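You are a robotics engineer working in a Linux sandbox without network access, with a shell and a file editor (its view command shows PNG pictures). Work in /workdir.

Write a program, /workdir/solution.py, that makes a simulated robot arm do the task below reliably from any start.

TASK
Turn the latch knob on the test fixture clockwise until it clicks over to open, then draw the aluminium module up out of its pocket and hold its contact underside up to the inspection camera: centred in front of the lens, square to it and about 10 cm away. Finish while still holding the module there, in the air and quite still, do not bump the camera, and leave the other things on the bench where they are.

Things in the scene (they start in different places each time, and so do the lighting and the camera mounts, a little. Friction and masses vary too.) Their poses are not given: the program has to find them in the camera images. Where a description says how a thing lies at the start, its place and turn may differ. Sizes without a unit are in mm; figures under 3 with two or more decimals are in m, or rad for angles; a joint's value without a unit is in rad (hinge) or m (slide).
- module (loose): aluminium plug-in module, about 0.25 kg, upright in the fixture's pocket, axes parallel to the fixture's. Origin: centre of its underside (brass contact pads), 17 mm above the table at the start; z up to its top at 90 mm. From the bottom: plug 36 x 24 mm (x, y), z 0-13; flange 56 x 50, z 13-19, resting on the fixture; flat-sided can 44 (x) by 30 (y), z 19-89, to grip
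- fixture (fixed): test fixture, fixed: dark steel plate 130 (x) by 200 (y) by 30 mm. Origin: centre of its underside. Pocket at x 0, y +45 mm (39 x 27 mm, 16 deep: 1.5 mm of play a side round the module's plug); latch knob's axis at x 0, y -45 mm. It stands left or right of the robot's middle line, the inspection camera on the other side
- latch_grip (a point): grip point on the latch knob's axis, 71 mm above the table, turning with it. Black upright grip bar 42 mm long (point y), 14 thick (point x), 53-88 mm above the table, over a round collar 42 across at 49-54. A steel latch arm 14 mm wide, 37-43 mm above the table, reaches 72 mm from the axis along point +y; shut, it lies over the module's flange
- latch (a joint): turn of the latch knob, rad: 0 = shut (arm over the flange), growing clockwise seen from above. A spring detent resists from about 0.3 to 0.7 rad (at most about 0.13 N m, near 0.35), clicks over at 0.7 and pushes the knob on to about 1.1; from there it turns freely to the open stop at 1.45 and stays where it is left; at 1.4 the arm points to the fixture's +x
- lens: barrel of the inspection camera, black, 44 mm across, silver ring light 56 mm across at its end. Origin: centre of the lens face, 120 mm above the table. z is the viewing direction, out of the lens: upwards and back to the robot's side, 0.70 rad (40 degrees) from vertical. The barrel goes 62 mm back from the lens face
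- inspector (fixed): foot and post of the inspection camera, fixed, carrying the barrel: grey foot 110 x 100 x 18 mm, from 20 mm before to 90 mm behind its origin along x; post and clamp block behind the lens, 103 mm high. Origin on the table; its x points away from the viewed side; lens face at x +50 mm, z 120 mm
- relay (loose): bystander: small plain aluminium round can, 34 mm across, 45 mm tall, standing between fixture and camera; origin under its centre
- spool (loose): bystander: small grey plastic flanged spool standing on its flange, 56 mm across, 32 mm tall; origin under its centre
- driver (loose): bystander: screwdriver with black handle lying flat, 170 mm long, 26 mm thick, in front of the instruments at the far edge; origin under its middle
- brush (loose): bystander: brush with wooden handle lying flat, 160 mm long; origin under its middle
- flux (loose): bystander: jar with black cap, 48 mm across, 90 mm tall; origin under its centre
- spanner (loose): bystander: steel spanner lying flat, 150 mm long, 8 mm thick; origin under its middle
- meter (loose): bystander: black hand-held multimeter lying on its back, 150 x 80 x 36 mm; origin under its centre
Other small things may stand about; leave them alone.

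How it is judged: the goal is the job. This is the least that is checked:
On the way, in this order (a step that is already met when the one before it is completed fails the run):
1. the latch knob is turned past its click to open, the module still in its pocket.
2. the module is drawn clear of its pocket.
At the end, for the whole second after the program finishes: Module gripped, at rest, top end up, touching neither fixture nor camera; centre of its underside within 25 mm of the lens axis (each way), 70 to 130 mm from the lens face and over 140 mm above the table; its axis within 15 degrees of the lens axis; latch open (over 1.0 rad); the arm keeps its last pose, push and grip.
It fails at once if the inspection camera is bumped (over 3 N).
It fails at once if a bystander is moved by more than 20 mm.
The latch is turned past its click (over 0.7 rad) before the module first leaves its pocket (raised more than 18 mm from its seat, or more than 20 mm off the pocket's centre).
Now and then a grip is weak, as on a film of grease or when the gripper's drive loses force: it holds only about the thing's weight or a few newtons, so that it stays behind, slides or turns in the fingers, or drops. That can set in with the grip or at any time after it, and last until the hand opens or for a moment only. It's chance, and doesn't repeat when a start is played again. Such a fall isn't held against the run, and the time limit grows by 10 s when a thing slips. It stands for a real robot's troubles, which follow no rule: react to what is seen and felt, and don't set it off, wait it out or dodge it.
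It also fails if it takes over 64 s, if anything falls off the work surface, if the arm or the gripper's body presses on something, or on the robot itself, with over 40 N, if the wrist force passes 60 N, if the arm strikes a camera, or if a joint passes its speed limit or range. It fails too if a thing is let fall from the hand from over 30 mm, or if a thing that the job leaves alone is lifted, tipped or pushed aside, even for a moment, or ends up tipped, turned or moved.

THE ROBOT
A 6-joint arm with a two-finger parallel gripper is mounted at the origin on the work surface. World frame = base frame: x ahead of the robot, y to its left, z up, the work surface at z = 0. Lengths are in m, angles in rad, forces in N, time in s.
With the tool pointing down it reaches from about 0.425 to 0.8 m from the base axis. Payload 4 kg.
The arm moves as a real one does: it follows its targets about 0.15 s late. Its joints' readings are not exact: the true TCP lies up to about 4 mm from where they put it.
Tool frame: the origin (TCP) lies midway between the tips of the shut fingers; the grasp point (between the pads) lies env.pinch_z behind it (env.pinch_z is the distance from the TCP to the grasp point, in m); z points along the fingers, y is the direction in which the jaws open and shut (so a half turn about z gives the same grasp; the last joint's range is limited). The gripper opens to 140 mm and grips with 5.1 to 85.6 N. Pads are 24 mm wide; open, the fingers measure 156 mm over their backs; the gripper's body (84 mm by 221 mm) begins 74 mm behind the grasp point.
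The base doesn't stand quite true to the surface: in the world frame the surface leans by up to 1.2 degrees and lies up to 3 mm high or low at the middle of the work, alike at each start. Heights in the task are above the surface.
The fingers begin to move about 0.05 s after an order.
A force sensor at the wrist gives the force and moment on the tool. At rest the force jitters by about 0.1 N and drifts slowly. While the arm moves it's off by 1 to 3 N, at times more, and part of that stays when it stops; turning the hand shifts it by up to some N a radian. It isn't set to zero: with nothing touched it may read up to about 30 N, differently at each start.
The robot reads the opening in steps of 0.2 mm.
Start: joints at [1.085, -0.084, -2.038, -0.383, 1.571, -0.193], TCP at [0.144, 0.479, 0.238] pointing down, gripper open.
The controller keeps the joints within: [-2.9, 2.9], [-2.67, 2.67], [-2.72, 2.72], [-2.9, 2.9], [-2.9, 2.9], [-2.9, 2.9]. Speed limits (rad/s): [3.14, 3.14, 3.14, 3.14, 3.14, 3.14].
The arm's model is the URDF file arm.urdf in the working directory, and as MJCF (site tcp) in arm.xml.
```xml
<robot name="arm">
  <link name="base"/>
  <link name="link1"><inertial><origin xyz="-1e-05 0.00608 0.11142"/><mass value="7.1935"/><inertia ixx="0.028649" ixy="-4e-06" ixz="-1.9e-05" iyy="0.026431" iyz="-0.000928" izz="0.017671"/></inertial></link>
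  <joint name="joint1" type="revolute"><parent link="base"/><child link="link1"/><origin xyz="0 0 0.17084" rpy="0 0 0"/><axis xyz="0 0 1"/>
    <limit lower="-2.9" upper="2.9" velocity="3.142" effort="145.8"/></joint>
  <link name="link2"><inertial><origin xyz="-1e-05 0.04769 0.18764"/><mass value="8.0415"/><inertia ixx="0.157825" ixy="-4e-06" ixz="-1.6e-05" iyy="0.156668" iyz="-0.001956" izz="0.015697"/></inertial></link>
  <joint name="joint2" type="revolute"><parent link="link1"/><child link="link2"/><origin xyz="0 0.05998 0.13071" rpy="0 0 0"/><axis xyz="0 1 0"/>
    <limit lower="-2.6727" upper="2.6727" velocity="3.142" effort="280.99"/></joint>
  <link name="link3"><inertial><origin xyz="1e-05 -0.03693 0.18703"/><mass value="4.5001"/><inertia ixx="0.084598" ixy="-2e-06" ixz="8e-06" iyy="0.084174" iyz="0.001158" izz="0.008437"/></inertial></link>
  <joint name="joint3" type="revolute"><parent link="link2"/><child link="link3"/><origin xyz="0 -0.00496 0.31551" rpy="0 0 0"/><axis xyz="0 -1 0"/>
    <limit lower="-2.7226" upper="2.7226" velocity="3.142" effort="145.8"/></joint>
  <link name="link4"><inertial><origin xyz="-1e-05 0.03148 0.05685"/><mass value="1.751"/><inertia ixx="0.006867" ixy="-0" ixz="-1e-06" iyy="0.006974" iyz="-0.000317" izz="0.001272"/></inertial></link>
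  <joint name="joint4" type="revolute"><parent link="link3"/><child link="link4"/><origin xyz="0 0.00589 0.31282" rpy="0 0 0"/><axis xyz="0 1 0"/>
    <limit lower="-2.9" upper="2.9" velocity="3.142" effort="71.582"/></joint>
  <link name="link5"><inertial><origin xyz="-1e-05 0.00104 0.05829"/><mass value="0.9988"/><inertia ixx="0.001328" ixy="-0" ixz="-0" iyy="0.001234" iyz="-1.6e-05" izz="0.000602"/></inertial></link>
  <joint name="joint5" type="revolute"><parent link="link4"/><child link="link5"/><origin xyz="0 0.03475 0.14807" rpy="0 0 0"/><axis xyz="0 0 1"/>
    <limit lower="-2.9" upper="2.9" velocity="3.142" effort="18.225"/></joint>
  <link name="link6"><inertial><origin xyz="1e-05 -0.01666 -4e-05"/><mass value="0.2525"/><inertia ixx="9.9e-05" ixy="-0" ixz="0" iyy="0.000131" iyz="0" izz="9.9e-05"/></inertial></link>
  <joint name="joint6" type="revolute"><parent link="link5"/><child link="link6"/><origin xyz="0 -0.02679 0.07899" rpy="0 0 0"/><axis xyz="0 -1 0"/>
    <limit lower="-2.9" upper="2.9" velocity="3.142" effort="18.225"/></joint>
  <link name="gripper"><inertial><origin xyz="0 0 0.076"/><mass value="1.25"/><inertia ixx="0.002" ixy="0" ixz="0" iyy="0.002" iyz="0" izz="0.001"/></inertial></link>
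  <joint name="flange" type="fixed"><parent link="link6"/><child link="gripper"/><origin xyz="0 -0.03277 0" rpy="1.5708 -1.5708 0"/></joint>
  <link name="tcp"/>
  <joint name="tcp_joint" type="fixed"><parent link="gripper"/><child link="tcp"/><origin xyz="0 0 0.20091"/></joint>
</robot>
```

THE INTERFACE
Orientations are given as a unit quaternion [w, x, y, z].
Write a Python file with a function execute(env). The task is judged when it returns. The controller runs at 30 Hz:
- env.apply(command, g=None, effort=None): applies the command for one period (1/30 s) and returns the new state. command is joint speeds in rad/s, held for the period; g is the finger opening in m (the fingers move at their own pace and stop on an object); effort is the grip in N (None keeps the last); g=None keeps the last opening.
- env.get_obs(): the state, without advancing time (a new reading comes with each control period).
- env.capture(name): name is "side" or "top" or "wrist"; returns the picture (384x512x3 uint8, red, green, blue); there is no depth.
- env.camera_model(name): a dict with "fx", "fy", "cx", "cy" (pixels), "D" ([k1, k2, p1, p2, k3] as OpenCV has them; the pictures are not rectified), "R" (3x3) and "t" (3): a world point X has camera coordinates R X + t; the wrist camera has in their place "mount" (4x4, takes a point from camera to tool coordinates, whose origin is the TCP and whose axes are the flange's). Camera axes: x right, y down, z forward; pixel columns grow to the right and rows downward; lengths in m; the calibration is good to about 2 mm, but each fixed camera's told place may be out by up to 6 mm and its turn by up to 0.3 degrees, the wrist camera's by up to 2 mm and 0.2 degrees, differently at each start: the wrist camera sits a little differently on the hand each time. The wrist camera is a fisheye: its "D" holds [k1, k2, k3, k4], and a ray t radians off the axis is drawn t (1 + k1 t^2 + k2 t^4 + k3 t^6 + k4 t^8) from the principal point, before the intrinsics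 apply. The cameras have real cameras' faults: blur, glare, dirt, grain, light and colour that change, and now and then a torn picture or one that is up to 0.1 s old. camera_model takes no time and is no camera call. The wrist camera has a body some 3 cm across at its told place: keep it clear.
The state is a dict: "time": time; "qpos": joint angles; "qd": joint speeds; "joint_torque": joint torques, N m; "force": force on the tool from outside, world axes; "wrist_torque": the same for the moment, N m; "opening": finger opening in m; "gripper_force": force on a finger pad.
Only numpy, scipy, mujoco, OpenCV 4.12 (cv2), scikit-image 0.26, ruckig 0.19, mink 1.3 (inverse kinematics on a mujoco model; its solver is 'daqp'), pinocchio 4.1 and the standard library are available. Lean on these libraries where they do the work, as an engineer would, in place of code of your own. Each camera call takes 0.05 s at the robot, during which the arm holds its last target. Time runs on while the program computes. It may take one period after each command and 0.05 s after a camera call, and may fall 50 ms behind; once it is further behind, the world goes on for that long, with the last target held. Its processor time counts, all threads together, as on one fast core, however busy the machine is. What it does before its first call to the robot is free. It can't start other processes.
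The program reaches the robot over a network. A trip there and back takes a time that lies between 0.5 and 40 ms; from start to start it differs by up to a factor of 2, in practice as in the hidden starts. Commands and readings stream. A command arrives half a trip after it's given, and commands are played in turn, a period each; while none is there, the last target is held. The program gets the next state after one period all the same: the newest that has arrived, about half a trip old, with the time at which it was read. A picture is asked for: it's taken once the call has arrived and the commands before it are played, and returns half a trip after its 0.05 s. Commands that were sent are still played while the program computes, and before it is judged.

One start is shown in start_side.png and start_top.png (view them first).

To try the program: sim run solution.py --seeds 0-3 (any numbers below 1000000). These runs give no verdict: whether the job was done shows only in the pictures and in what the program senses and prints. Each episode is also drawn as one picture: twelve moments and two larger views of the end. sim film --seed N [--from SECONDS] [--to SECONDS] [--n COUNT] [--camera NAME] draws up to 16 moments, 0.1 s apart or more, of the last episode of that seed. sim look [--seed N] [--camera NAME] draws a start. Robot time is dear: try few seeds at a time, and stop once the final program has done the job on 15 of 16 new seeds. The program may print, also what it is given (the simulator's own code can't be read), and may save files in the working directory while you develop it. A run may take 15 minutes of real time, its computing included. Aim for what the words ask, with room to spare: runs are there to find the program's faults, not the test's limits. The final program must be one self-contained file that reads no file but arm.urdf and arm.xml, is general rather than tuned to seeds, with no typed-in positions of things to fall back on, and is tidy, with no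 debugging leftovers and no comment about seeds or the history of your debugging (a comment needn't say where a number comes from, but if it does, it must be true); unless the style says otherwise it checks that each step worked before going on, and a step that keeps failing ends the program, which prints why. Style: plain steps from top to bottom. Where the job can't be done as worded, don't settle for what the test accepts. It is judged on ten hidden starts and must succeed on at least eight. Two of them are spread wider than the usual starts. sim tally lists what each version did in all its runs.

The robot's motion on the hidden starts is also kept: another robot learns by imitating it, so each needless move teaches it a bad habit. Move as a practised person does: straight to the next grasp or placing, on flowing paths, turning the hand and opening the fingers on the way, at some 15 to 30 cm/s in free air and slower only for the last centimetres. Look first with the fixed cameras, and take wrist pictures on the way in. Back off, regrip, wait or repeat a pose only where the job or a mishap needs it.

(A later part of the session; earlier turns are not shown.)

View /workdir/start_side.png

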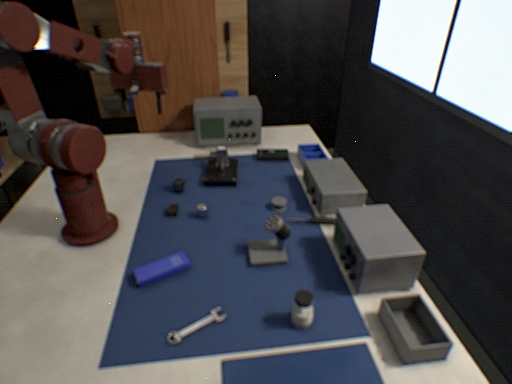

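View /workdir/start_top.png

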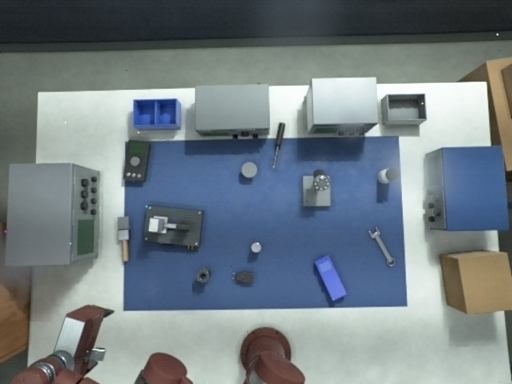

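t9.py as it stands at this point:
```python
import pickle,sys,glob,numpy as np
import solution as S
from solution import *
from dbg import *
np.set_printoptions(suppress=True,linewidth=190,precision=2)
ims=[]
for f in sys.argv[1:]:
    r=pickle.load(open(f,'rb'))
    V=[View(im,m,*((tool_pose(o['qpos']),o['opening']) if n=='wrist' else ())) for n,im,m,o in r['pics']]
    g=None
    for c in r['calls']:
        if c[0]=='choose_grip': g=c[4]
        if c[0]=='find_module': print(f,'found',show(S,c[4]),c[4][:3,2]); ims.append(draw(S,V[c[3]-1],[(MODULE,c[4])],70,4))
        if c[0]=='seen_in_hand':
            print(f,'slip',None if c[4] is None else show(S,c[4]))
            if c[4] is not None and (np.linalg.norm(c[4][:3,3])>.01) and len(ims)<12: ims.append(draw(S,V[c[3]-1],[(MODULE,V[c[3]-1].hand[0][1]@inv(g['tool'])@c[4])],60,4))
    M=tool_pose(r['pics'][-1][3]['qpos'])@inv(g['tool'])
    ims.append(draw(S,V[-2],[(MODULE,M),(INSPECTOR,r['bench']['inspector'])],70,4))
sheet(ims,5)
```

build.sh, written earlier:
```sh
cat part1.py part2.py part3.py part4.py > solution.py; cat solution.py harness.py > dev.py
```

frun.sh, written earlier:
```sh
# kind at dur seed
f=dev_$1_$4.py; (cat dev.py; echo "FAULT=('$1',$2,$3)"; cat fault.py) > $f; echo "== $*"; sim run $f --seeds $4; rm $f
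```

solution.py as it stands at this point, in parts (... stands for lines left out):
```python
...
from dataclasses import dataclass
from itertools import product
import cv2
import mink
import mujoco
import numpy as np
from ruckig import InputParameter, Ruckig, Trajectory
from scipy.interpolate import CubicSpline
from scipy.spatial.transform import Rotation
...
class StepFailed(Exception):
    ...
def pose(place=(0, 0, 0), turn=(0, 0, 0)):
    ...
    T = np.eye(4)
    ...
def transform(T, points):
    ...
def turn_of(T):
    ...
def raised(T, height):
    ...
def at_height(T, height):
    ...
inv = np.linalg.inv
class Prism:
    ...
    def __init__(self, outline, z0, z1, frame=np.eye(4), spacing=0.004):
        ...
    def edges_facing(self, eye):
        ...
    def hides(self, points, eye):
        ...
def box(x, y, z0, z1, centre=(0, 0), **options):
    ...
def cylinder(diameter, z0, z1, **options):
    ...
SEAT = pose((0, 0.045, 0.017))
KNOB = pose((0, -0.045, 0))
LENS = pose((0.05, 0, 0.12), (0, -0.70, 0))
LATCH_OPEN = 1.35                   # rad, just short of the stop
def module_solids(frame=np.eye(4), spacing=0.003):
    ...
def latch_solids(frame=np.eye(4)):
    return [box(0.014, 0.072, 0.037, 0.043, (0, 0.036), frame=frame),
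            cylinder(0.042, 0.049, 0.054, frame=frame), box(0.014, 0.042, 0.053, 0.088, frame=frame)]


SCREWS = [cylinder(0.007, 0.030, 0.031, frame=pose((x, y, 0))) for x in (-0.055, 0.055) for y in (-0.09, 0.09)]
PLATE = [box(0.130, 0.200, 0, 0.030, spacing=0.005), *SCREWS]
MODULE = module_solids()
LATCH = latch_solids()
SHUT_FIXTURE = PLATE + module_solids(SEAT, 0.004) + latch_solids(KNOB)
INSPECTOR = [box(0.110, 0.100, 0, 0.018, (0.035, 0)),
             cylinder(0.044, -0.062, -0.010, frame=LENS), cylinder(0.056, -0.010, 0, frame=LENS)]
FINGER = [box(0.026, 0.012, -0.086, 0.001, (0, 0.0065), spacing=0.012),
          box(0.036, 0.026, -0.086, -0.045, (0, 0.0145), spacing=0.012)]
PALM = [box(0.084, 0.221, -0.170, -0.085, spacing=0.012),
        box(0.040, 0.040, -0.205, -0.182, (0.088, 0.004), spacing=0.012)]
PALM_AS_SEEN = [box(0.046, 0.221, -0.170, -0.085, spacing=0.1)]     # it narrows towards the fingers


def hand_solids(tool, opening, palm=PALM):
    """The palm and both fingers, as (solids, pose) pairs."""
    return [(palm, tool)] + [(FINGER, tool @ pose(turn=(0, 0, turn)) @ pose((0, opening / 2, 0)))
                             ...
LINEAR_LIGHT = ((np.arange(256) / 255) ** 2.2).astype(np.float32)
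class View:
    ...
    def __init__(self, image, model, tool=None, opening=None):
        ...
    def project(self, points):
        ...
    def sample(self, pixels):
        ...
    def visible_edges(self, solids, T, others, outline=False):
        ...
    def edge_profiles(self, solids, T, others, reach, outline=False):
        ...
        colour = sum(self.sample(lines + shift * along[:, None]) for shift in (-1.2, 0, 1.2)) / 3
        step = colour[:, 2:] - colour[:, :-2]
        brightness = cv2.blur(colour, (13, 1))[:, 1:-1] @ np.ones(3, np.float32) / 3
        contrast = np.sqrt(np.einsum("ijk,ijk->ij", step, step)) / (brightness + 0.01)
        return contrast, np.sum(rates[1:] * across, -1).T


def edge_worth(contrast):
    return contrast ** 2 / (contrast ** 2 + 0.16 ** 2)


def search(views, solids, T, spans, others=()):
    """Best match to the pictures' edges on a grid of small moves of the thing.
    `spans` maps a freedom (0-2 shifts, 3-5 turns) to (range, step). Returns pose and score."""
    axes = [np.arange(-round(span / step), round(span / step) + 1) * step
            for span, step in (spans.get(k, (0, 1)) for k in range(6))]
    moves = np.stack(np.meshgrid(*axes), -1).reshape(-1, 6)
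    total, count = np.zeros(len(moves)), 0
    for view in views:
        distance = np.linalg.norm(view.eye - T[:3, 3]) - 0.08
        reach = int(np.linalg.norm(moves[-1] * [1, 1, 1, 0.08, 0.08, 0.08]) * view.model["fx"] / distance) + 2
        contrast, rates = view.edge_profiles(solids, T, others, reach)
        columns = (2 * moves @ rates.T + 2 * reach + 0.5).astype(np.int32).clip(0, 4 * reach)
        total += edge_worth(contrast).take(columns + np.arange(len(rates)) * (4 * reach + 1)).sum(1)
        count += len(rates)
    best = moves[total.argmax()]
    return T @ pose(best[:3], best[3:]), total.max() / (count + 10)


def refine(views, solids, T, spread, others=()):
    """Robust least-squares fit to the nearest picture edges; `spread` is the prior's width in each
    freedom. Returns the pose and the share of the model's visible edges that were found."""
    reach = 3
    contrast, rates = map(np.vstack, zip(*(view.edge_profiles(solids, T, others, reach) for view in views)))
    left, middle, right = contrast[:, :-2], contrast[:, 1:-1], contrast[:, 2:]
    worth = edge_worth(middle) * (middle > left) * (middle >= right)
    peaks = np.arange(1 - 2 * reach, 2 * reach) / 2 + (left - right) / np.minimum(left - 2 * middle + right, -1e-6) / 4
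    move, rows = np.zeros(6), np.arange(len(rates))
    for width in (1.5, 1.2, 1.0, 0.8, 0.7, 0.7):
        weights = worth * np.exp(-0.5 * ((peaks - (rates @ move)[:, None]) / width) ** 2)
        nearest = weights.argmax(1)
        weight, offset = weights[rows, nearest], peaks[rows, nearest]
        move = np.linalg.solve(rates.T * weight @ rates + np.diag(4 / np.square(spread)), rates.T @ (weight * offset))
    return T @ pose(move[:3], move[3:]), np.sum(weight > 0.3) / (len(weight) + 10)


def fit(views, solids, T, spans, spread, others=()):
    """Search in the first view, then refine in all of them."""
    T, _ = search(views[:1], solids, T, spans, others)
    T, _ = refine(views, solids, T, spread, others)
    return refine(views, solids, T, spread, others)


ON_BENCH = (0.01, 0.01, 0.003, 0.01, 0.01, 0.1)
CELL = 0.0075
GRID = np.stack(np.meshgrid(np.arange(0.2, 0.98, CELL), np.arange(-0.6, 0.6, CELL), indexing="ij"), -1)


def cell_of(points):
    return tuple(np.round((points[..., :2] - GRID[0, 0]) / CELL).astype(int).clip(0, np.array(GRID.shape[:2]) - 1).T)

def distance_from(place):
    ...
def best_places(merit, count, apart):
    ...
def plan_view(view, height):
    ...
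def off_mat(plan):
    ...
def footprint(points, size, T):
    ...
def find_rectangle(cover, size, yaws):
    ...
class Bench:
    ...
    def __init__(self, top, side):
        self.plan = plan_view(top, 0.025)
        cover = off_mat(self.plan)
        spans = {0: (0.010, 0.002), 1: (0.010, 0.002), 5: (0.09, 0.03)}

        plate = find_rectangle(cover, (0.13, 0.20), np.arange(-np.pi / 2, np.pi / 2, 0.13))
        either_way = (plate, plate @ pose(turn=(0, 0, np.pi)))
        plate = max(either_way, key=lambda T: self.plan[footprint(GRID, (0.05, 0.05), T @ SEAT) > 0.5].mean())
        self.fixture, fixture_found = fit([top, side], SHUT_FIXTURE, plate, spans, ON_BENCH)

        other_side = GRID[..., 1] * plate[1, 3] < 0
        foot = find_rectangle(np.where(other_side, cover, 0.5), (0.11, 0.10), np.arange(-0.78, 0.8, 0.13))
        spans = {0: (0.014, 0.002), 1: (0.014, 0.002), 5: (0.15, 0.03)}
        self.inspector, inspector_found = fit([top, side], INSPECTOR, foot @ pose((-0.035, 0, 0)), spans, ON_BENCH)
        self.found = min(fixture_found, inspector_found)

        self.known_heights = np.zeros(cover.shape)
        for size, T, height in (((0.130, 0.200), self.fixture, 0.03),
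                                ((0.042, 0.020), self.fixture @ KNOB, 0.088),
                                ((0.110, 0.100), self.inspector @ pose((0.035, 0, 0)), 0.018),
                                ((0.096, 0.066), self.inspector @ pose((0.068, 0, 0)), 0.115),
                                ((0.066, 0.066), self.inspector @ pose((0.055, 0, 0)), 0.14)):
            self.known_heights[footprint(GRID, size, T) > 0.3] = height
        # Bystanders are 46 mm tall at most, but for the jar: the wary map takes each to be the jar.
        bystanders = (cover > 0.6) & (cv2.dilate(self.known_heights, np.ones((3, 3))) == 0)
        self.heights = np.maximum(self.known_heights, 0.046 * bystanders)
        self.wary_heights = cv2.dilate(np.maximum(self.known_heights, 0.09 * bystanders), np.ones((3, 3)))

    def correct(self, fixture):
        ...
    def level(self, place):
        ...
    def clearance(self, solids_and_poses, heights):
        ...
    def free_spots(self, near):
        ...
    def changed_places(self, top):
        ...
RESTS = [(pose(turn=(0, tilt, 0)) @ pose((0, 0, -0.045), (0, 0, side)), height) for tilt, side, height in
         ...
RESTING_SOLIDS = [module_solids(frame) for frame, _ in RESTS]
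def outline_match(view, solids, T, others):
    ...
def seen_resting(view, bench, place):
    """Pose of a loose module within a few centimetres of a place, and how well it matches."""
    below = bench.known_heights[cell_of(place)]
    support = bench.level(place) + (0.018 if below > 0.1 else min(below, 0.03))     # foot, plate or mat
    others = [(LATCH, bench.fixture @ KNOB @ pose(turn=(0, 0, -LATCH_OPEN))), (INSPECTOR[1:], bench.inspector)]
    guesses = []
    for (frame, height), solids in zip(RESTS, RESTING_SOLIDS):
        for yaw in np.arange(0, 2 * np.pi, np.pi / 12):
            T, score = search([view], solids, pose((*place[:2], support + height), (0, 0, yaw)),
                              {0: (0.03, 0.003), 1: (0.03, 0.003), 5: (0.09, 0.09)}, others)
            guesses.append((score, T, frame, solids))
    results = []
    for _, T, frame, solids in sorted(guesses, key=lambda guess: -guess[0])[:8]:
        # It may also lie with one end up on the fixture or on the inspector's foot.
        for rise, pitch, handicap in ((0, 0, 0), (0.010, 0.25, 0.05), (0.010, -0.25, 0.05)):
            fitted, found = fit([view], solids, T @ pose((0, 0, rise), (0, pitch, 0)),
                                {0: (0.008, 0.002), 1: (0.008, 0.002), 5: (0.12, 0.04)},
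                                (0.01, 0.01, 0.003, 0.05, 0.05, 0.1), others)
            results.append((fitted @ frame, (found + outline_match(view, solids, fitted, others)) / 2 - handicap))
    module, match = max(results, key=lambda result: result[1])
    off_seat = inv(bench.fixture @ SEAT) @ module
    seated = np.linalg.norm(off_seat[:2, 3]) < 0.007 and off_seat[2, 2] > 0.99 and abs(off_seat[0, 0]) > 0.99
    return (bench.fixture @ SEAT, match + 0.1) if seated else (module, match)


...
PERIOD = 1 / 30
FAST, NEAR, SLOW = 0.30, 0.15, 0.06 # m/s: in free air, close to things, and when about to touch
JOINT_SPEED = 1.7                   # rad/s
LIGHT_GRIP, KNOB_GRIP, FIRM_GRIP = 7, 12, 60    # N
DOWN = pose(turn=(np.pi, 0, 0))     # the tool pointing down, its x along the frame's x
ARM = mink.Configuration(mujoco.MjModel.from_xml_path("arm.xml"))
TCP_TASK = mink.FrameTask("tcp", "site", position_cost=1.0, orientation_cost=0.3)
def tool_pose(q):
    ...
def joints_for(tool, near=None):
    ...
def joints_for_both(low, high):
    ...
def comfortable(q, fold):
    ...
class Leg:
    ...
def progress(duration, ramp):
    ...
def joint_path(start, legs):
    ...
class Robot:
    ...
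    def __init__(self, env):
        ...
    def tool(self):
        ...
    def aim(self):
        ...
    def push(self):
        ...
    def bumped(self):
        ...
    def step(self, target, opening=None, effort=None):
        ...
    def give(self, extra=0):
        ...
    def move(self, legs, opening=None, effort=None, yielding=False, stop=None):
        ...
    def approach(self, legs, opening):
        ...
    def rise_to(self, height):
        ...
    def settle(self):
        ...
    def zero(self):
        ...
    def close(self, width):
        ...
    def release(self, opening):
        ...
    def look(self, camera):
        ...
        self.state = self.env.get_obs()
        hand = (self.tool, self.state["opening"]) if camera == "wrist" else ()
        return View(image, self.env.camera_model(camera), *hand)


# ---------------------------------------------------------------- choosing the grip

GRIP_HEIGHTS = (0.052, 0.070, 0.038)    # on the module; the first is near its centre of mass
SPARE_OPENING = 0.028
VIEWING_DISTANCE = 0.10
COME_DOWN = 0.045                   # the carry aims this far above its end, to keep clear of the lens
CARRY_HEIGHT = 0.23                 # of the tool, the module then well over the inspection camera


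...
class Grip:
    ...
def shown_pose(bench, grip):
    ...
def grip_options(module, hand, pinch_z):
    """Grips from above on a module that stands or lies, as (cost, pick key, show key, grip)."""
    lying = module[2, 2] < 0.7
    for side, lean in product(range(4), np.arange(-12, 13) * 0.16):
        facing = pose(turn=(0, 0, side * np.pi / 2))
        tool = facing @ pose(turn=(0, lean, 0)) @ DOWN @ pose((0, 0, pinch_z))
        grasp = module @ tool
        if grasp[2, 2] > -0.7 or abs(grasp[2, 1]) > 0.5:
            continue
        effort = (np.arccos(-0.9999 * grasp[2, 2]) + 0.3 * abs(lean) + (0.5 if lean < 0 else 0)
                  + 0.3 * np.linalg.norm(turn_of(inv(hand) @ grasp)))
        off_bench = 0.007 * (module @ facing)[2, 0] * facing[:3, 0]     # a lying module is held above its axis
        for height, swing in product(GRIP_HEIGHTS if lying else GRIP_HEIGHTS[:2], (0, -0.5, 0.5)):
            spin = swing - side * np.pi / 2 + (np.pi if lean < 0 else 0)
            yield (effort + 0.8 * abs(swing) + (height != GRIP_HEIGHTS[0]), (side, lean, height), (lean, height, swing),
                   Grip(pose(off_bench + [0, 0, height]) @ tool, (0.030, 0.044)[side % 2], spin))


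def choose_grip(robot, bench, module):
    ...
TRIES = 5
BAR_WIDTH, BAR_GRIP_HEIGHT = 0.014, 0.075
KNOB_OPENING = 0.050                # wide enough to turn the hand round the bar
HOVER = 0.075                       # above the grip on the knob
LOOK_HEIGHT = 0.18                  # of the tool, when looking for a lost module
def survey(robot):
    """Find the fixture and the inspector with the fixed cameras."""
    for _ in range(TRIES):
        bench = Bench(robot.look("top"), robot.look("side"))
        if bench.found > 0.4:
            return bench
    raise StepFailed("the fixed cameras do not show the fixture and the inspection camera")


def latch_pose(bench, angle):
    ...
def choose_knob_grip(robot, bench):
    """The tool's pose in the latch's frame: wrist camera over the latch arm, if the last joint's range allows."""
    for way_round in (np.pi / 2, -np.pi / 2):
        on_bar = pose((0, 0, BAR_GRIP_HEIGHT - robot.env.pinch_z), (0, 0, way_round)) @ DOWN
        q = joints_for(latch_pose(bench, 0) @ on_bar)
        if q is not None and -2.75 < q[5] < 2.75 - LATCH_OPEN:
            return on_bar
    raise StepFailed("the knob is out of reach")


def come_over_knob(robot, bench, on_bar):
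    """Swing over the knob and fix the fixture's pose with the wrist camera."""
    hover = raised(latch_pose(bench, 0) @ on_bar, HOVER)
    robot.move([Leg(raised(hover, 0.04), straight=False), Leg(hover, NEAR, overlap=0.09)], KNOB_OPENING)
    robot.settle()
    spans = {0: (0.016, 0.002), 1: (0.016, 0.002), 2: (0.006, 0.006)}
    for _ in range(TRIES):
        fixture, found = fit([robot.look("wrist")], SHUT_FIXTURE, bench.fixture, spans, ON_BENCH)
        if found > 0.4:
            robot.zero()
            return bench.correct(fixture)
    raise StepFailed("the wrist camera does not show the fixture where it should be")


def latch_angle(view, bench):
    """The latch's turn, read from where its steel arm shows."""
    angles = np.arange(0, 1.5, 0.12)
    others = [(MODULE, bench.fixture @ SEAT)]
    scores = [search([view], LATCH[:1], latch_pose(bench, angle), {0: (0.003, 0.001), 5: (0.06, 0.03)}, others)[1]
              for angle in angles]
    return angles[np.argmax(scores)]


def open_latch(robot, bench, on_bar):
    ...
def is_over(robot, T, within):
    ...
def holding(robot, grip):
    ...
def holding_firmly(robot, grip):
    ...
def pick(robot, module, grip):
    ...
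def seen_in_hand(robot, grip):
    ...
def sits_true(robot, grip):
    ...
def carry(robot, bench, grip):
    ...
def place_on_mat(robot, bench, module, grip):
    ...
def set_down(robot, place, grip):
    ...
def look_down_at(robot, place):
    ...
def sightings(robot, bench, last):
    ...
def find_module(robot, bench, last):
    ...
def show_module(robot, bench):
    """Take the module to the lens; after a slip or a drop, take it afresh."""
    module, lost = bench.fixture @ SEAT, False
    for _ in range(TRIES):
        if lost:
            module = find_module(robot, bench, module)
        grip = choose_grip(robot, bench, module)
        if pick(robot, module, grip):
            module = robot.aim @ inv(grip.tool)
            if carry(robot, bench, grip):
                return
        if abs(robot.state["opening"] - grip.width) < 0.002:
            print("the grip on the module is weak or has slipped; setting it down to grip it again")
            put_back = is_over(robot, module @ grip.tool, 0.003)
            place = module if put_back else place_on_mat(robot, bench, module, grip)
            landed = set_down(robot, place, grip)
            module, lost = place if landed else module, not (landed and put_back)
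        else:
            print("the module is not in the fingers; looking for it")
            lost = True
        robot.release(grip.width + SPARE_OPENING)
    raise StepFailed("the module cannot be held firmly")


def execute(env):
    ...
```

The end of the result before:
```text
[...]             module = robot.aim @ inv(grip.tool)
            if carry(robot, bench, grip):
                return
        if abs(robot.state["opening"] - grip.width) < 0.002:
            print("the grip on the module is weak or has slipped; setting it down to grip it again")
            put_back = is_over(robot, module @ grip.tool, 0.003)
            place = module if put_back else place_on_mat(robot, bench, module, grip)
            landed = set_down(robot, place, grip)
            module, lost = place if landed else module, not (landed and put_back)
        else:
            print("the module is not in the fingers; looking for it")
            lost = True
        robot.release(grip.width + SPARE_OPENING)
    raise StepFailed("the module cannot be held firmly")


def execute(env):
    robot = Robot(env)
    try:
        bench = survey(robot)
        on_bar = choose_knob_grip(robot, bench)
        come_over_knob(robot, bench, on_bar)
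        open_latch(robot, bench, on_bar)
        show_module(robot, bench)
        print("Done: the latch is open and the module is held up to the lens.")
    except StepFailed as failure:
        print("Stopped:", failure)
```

```bash
cd /workdir; python - <<'E'
import re
def sub(f,a,b):
    s=open(f).read(); assert a in s,a; open(f,'w').write(s.replace(a,b))
s=open('part1.py').read()
a=s.index('    total, count = np.zeros');b=s.index('def refine')
s=s[:a]+'''    distance = np.linalg.norm(view.eye - T[:3, 3]) - 0.08
    reach = int(np.linalg.norm(moves[-1] * [1, 1, 1, 0.08, 0.08, 0.08]) * view.model["fx"] / distance) + 2
    contrast, rates = view.edge_profiles(solids, T, others, reach)
    columns = (2 * moves @ rates.T + 2 * reach + 0.5).astype(np.int32).clip(0, 4 * reach)
    total = edge_worth(contrast).take(columns + np.arange(len(rates)) * (4 * reach + 1)).sum(1)
    best = moves[total.argmax()]
    return T @ pose(best[:3], best[3:]), total.max() / (len(rates) + 10)


'''+s[b:]
s=s.replace("def search(views,","def search(view,").replace("Best match to the pictures' edges","Best match to the picture's edges")
s=s.replace("(0.088, 0.004), spacing=0.012)]\n","(0.088, 0.004), spacing=0.012)]      # with the wrist camera\n")
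s=s.replace('''def edge_worth(contrast):
''','''def edge_worth(contrast):
    """From 0 for no edge to 1 for a plain one, so that a few glaring edges do not outweigh the rest."""
''')
open('part1.py','w').write(s)
for f in('part2.py','part4.py'):
    s=open(f).read().replace('search([view],','search(view,').replace('search(views[:1],','search(views[0],'); open(f,'w').write(s)
f='part2.py'
sub(f,'self.fixture, fixture_found =','self.fixture, _ =')
sub(f,'self.inspector, inspector_found =','self.inspector, _ =')
sub(f,'''        self.found = min(fixture_found, inspector_found)
''','''        self.found = min(refine([top], solids, T, ON_BENCH)[1]
                         for solids, T in ((SHUT_FIXTURE, self.fixture), (INSPECTOR, self.inspector)))
''')
sub(f,"# Bystanders are 46 mm tall at most, but for the jar: the wary map takes each to be the jar.","# A bystander is taken to be as tall as the relay, and in the wary map as tall as the jar.")
sub(f,"ON_BENCH = (0.01, 0.01, 0.003, 0.01, 0.01, 0.1)\n","ON_BENCH = (0.01, 0.01, 0.003, 0.01, 0.01, 0.1)     # prior widths for a thing that stands on the bench\n")
f='part3.py'
sub(f,"the first is near its centre of mass","the first is near its middle")
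sub(f,'''        effort = (np.arccos(-0.9999 * grasp[2, 2]) + 0.3 * abs(lean) + (0.5 if lean < 0 else 0)
                  + 0.3''','''        cost = (np.arccos(-0.9999 * grasp[2, 2]) + 0.3 * abs(lean) + (0.5 if lean < 0 else 0)
                + 0.3''')
sub(f,"yield (effort +","yield (cost +")
f='part4.py'
sub(f,"bench.found > 0.4:","bench.found > 0.45:")
sub(f,"2: (0.006, 0.006)}","2: (0.006, 0.006), 5: (0.04, 0.04)}")
sub(f,'''            module, lost = place if landed else module, not (landed and put_back)
''','''            module = place if landed else module
            lost = not (landed and put_back)
''')
E
sh build.sh; awk 'length>120{print FNR": "length}' solution.py; sed -n 325,600p solution.py
sh frun.sh weak 0.15 0 23; sh frun.sh weak 1.6 0 28
sed 's#for way_round in (np.pi / 2, -np.pi / 2):#for way_round in (-np.pi / 2, np.pi / 2):#' dev.py > dev_flip.py; sim run dev_flip.py --seeds 35; rm dev_flip.py;  python t9.py $(ls data/r_* | tail -3)
```

View /workdir/m.png

```text
        self.inspector, _ = fit([top, side], INSPECTOR, foot @ pose((-0.035, 0, 0)), spans, ON_BENCH)
        self.found = min(refine([top], solids, T, ON_BENCH)[1]
                         for solids, T in ((SHUT_FIXTURE, self.fixture), (INSPECTOR, self.inspector)))

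        self.known_heights = np.zeros(cover.shape)
        for size, T, height in (((0.130, 0.200), self.fixture, 0.03),
                                ((0.042, 0.020), self.fixture @ KNOB, 0.088),
                                ((0.110, 0.100), self.inspector @ pose((0.035, 0, 0)), 0.018),
                                ((0.096, 0.066), self.inspector @ pose((0.068, 0, 0)), 0.115),
                                ((0.066, 0.066), self.inspector @ pose((0.055, 0, 0)), 0.14)):
            self.known_heights[footprint(GRID, size, T) > 0.3] = height
        # A bystander is taken to be as tall as the relay, and in the wary map as tall as the jar.
        bystanders = (cover > 0.6) & (cv2.dilate(self.known_heights, np.ones((3, 3))) == 0)
        self.heights = np.maximum(self.known_heights, 0.046 * bystanders)
        self.wary_heights = cv2.dilate(np.maximum(self.known_heights, 0.09 * bystanders), np.ones((3, 3)))

    def correct(self, fixture):
        """Take over a close look at the fixture; the fixed cameras' error is the same for the inspector."""
        self.inspector = pose(fixture[:3, 3] - self.fixture[:3, 3]) @ self.inspector
        self.fixture = fixture

    def level(self, place):
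        """Height of the bench's surface at a place, going by the fixture and the inspector."""
        ys, zs = zip(*sorted(tuple(T[1:3, 3]) for T in (self.fixture, self.inspector)))
        return np.interp(place[1], ys, zs)

    def clearance(self, solids_and_poses, heights):
        """Least height of the given solids over whatever stands below them."""
        points = np.vstack([transform(T, solid.points) for solids, T in solids_and_poses for solid in solids])
        return np.min(points[:, 2] - heights[cell_of(points)]) - self.level(points[0])

    def free_spots(self, near):
        """Places on bare mat and away from the lens, the roomiest ones close to `near` first."""
        room = cv2.distanceTransform(np.uint8(self.wary_heights == 0), cv2.DIST_L2, 5) * CELL
        merit = np.minimum(room, 0.08) - 0.1 * distance_from(near)
        merit[(distance_from((self.inspector @ LENS)[:2, 3]) < 0.17) | (room < 0.035)] = -np.inf
        for spot in best_places(merit, count=150, apart=0.04):
            yield np.array([*spot, self.level(spot)])

    def changed_places(self, top):
        """Where the top picture differs most from the first one, leaving out the emptied pocket."""
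        change = plan_view(top, 0.025) - self.plan
        change -= cv2.blur(change, (31, 31))
        size = np.minimum(np.linalg.norm(change, axis=-1), 2.0)
        size[(footprint(GRID, (0.09, 0.09), self.fixture @ SEAT) > 0) & (change.sum(-1) < 0)] = 0
        size = cv2.GaussianBlur(size, (0, 0), 2.2) * (distance_from((0, 0)) > 0.3)
        return best_places(size, count=3, apart=0.07)


# How a loose module can rest: upright, or on flange and top edge with either side up.
# Each is the module's pose about its own middle, and the height of that middle over the support.
RESTS = [(pose(turn=(0, tilt, 0)) @ pose((0, 0, -0.045), (0, 0, side)), height) for tilt, side, height in
         ((0, 0, 0.045), (np.pi / 2 + 0.085, 0, 0.0257), (np.pi / 2 + 0.142, np.pi / 2, 0.0211))]
RESTING_SOLIDS = [module_solids(frame) for frame, _ in RESTS]


def outline_match(view, solids, T, others):
    """How well the thing's outline shows, which it does even where glare drowns its inner edges."""
    contrast, _ = view.edge_profiles(solids, T, others, reach=1, outline=True)
    whole, _ = view.visible_edges(solids, T, (), outline=True)
    return edge_worth(contrast.max(1)).sum() / (len(whole) + 10)


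def seen_resting(view, bench, place):
    """Pose of a loose module within a few centimetres of a place, and how well it matches."""
    below = bench.known_heights[cell_of(place)]
    support = bench.level(place) + (0.018 if below > 0.1 else min(below, 0.03))     # foot, plate or mat
    others = [(LATCH, bench.fixture @ KNOB @ pose(turn=(0, 0, -LATCH_OPEN))), (INSPECTOR[1:], bench.inspector)]
    guesses = []
    for (frame, height), solids in zip(RESTS, RESTING_SOLIDS):
        for yaw in np.arange(0, 2 * np.pi, np.pi / 12):
            T, score = search(view, solids, pose((*place[:2], support + height), (0, 0, yaw)),
                              {0: (0.03, 0.003), 1: (0.03, 0.003), 5: (0.09, 0.09)}, others)
            guesses.append((score, T, frame, solids))
    results = []
    for _, T, frame, solids in sorted(guesses, key=lambda guess: -guess[0])[:8]:
        # It may also lie with one end up on the fixture or on the inspector's foot.
        for rise, pitch, handicap in ((0, 0, 0), (0.010, 0.25, 0.05), (0.010, -0.25, 0.05)):
            fitted, found = fit([view], solids, T @ pose((0, 0, rise), (0, pitch, 0)),
                                {0: (0.008, 0.002), 1: (0.008, 0.002), 5: (0.12, 0.04)},
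                                (0.01, 0.01, 0.003, 0.05, 0.05, 0.1), others)
            results.append((fitted @ frame, (found + outline_match(view, solids, fitted, others)) / 2 - handicap))
    module, match = max(results, key=lambda result: result[1])
    off_seat = inv(bench.fixture @ SEAT) @ module
    seated = np.linalg.norm(off_seat[:2, 3]) < 0.007 and off_seat[2, 2] > 0.99 and abs(off_seat[0, 0]) > 0.99
    return (bench.fixture @ SEAT, match + 0.1) if seated else (module, match)


# ---------------------------------------------------------------- the arm

PERIOD = 1 / 30
FAST, NEAR, SLOW = 0.30, 0.15, 0.06 # m/s: in free air, close to things, and when about to touch
JOINT_SPEED = 1.7                   # rad/s
LIGHT_GRIP, KNOB_GRIP, FIRM_GRIP = 7, 12, 60    # N
DOWN = pose(turn=(np.pi, 0, 0))     # the tool pointing down, its x along the frame's x

ARM = mink.Configuration(mujoco.MjModel.from_xml_path("arm.xml"))
TCP_TASK = mink.FrameTask("tcp", "site", position_cost=1.0, orientation_cost=0.3)


def tool_pose(q):
    ARM.update(q)
    return ARM.get_transform_frame_to_world("tcp", "site").as_matrix()


def joints_for(tool, near=None):
    """Joint angles that put the tool at a pose, elbow up unless `near` says otherwise; None if out of reach."""
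    if near is None:
        bearing = np.arctan2(tool[1, 3], tool[0, 3]) - 0.15
        wrist = bearing - np.arctan2(tool[0, 1], -tool[1, 1])
        near = [bearing, 0.3, -1.9, -0.65, np.pi / 2, (wrist + np.pi) % (2 * np.pi) - np.pi]
    ARM.update(np.array(near))
    TCP_TASK.set_target(mink.SE3.from_matrix(tool))
    for _ in range(10):
        step = mink.solve_ik(ARM, [TCP_TASK], 1.0, "daqp", damping=1e-5, limits=[])
        size = abs(step).max()
        ARM.integrate_inplace(step / max(1.0, size / 0.6), 1.0)
        if size < 2e-3:
            return ARM.q.copy()
    return None


def joints_for_both(low, high):
    """Joint angles for a pose and for one straight above it."""
    q = joints_for(low)
    return q, None if q is None else joints_for(high, q)


def comfortable(q, fold):
    """Whether the joints keep clear of their limits, the elbow neither straight nor folded past `fold`."""
    return q is not None and -fold < q[2] < -0.45 and 0.4 < q[4] < 2.7 and abs(q[[0, 1, 3, 5]]).max() < 2.7


@dataclass
class Leg:
    """One stretch of a move, straight or swung in the joints. It starts `overlap` m before the last one ends."""
    goal: np.ndarray
    speed: float = FAST
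    straight: bool = True
    overlap: float = 0.0


def progress(duration, ramp):
    """Jerk-limited progress from 0 to 1, one value per control period; `duration` is at full speed."""
    request, trajectory = InputParameter(1), Trajectory(1)
    request.target_position, request.max_velocity = [1.0], [1 / duration]
    request.max_acceleration, request.max_jerk = [2 / duration / ramp], [4 / duration / ramp ** 2]
    Ruckig(1).calculate(request, trajectory)
    times = np.arange(1, np.ceil(trajectory.duration / PERIOD) + 1) * PERIOD
    return np.array([trajectory.at_time(t)[0][0] for t in times])


def joint_path(start, legs):
    """Joint targets, one per control period. Overlapping legs add up, which rounds the corners."""
    path, q, left = start[None], start, np.zeros(1)
    for leg in legs:
        origin, knots = tool_pose(q), [q]
        if leg.straight:
            shift, turn = leg.goal[:3, 3] - origin[:3, 3], turn_of(leg.goal @ inv(origin))
            for s in (1 / 3, 2 / 3, 1):
                between = pose(turn=s * turn) @ origin
                between[:3, 3] = origin[:3, 3] + s * shift
                knots.append(joints_for(between, knots[-1]))
        else:
            knots.append(joints_for(leg.goal))
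        if any(knot is None or abs(knot).max() > 2.85 or knot[2] < -2.68 for knot in knots):
            raise StepFailed(f"the arm cannot reach {leg.goal[:3, 3].round(3)}")
        curve = CubicSpline(np.linspace(0, 1, len(knots)), knots)
        places = [tool_pose(knot)[:3, 3] for knot in curve(np.linspace(0, 1, 6))]
        length = np.linalg.norm(np.diff(places, axis=0), axis=1).sum()
        s = progress(max(length / leg.speed, abs(knots[-1] - q).max() / JOINT_SPEED, 0.02), 0.35)
        begin = len(path) - np.sum(left[:-1] < leg.overlap)
        total = max(len(path), begin + len(s))
        path = np.pad(path, ((0, total - len(path)), (0, 0)), "edge")
        s = np.pad(s, (0, total - begin - len(s)), "edge")
        path[begin:] += curve(s) - q
        q, left = knots[-1], (1 - s) * length
    return path[1:]


class Robot:
    """Streams joint targets, works the gripper and takes pictures."""

    def __init__(self, env):
        self.env = env
        self.state = env.get_obs()
        self.target = self.state["qpos"].copy()
        self.home = self.aim
        self.free_force = self.state["force"]

    @property
    def tool(self):
        return tool_pose(self.state["qpos"])

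    @property
    def aim(self):
        return tool_pose(self.target)

    @property
    def push(self):
        """Force on the tool, over what the sensor read in free air."""
        return self.state["force"] - self.free_force

    def bumped(self):
        return np.linalg.norm(self.push) > 25

    def step(self, target, opening=None, effort=None):
        speeds = np.clip((target - self.target) / PERIOD, -2.6, 2.6)
        self.target = self.target + speeds * PERIOD
        self.state = self.env.apply(speeds, opening, effort)

    def give(self, extra=0):
        """The small joint step that lets the tool yield to the push on it, plus an extra shift."""
        size = np.linalg.norm(self.push)
        shift = self.push / max(size, 1e-6) * np.clip(size - 3, 0, 30) * 0.00015 * PERIOD
        return joints_for(pose(shift + extra) @ self.aim, self.target) - self.target if size > 3 else np.zeros(6)

    def move(self, legs, opening=None, effort=None, yielding=False, stop=None):
        """Follow the legs. Returns False if `stop()` cut the move short."""
        offset = np.zeros(6)
        for q in joint_path(self.target, legs):
            if yielding:
                offset += self.give()
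            self.step(q + offset, opening, effort)
            if stop and stop():
                return False
        return True

    def approach(self, legs, opening):
        """Move in with open fingers; back off and return False if they strike something."""
        if self.move(legs, opening, stop=self.bumped):
            return True
        self.move([Leg(raised(self.tool, 0.03))])
        return False

    def rise_to(self, height):
        """A leg straight up to at least this height."""
        return Leg(at_height(self.aim, max(height, self.aim[2, 3])))

    def settle(self):
        """Let the arm catch up with its target."""
        quiet = 0
        for _ in range(20):
            self.step(self.target)
            quiet = quiet + 1 if abs(self.state["qd"]).max() < 0.03 else 0
            if quiet == 2:
                break

    def zero(self):
        """At rest in free air: drop the offset between the joints' targets and readings, and the force's."""
        self.target = self.state["qpos"].copy()
        self.free_force = self.state["force"]

    def close(self, width):
        """Shut the fingers lightly on a thing, letting the hand centre itself. Returns whether they hold it."""
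        self.free_force = self.state["force"]
        order, touching = self.state["opening"], 0
        for _ in range(60):
            order = max(0.0, order - (0.15 if order > width + 0.010 else 0.07) * PERIOD)
            # With one finger on the thing, the other's gap is twice the hand's offset.
            gap = np.clip(self.state["opening"] - width, 0, 0.008) if touching else 0
            jaws = self.aim[:3, 1]
            centring = 0.12 * gap / 2 * np.clip(self.push @ jaws / LIGHT_GRIP, -1, 1) * jaws
            self.step(self.target + self.give(centring), order, LIGHT_GRIP)
            opening = self.state["opening"]
            touching = touching + 1 if opening - order > 0.004 and self.state["gripper_force"] > 0.2 else 0
            centred = opening < width + 0.001 and np.linalg.norm(self.push) < 12
            if (touching >= 2 and centred) or touching > 25 or opening < width - 0.005:
                break
        return abs(opening - width) < 0.004

    def release(self, opening):
        """Start opening the fingers, and wait until they have let go."""
        clear = min(self.state["opening"] + 0.008, opening - 0.002)
        for _ in range(20):
            self.step(self.target, opening)
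== weak 0.15 0 23
seed 23: ran (14.7 s, 0.39 s of it while the program computed)
  peaks (forces smoothed over 0.04 s; joint_speed as a share of its limit): {'wrist_N': 19.18, 'joint_speed': 0.54}
  printed:
    the grip on the module is weak or has slipped; setting it down to grip it again
    Done: the latch is open and the module is held up to the lens.
    data/r_026_29524.pkl fit@0.2(0.62) fit@0.3(0.69) survey@0.3 fit@2.9(0.69) come_over_knob@2.9 open_latch@5.9 choose_grip@5.9 pick@8.2 carry@8.7 set_down@9.4 choose_grip@9.6 pick@10.3 seen_in_hand@13.2 carry@13.2
seed 23 drawn, picture: /workdir/pics/film_27_23.png
1 run
== weak 1.6 0 28
seed 28: ran (20.87 s, 1.05 s of it while the program computed)
  peaks (forces smoothed over 0.04 s; joint_speed as a share of its limit): {'wrist_N': 15.73, 'joint_speed': 0.54}
  printed:
    the grip on the module is weak or has slipped; setting it down to grip it again
    Done: the latch is open and the module is held up to the lens.
    data/r_027_30301.pkl fit@0.3(0.60) fit@0.3(0.66) survey@0.3 fit@2.7(0.67) come_over_knob@2.7 open_latch@5.4 choose_grip@5.4 pick@7.5 carry@9.6 set_down@12.2 find_module@14.5 choose_grip@14.5 pick@16.6 seen_in_hand@19.4 carry@19.4
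seed 28 drawn, picture: /workdir/pics/film_28_28.png
1 run
seed 35: ran (15.78 s, 0.44 s of it while the program computed)
  peaks (forces smoothed over 0.04 s; joint_speed as a share of its limit): {'wrist_N': 6.96, 'joint_speed': 0.54}
  printed:
    the grip on the module is weak or has slipped; setting it down to grip it again
    Done: the latch is open and the module is held up to the lens.
    data/r_028_31265.pkl fit@0.3(0.67) fit@0.4(0.86) survey@0.4 fit@4.3(0.70) come_over_knob@4.3 open_latch@7.0 choose_grip@7.0 pick@9.6 carry@10.1 set_down@10.7 choose_grip@10.8 pick@11.5 seen_in_hand@14.3 carry@14.3
seed 35 drawn, picture: /workdir/pics/film_29_35.png
1 run
data/r_026_29524.pkl slip [-4.1 -0.6 -1.5  0.   0.1 -0. ]
data/r_027_30301.pkl found [510.2 -37.4   1.4  -1.5  -0.3 161.5] [-0.02 -0.    1.  ]
data/r_027_30301.pkl slip [ 4.1 -0.2 -3.6  0.   0.2 -0. ]
data/r_028_31265.pkl slip [-0.4  3.7 -0.8  0.3 -0.  -0. ]
```

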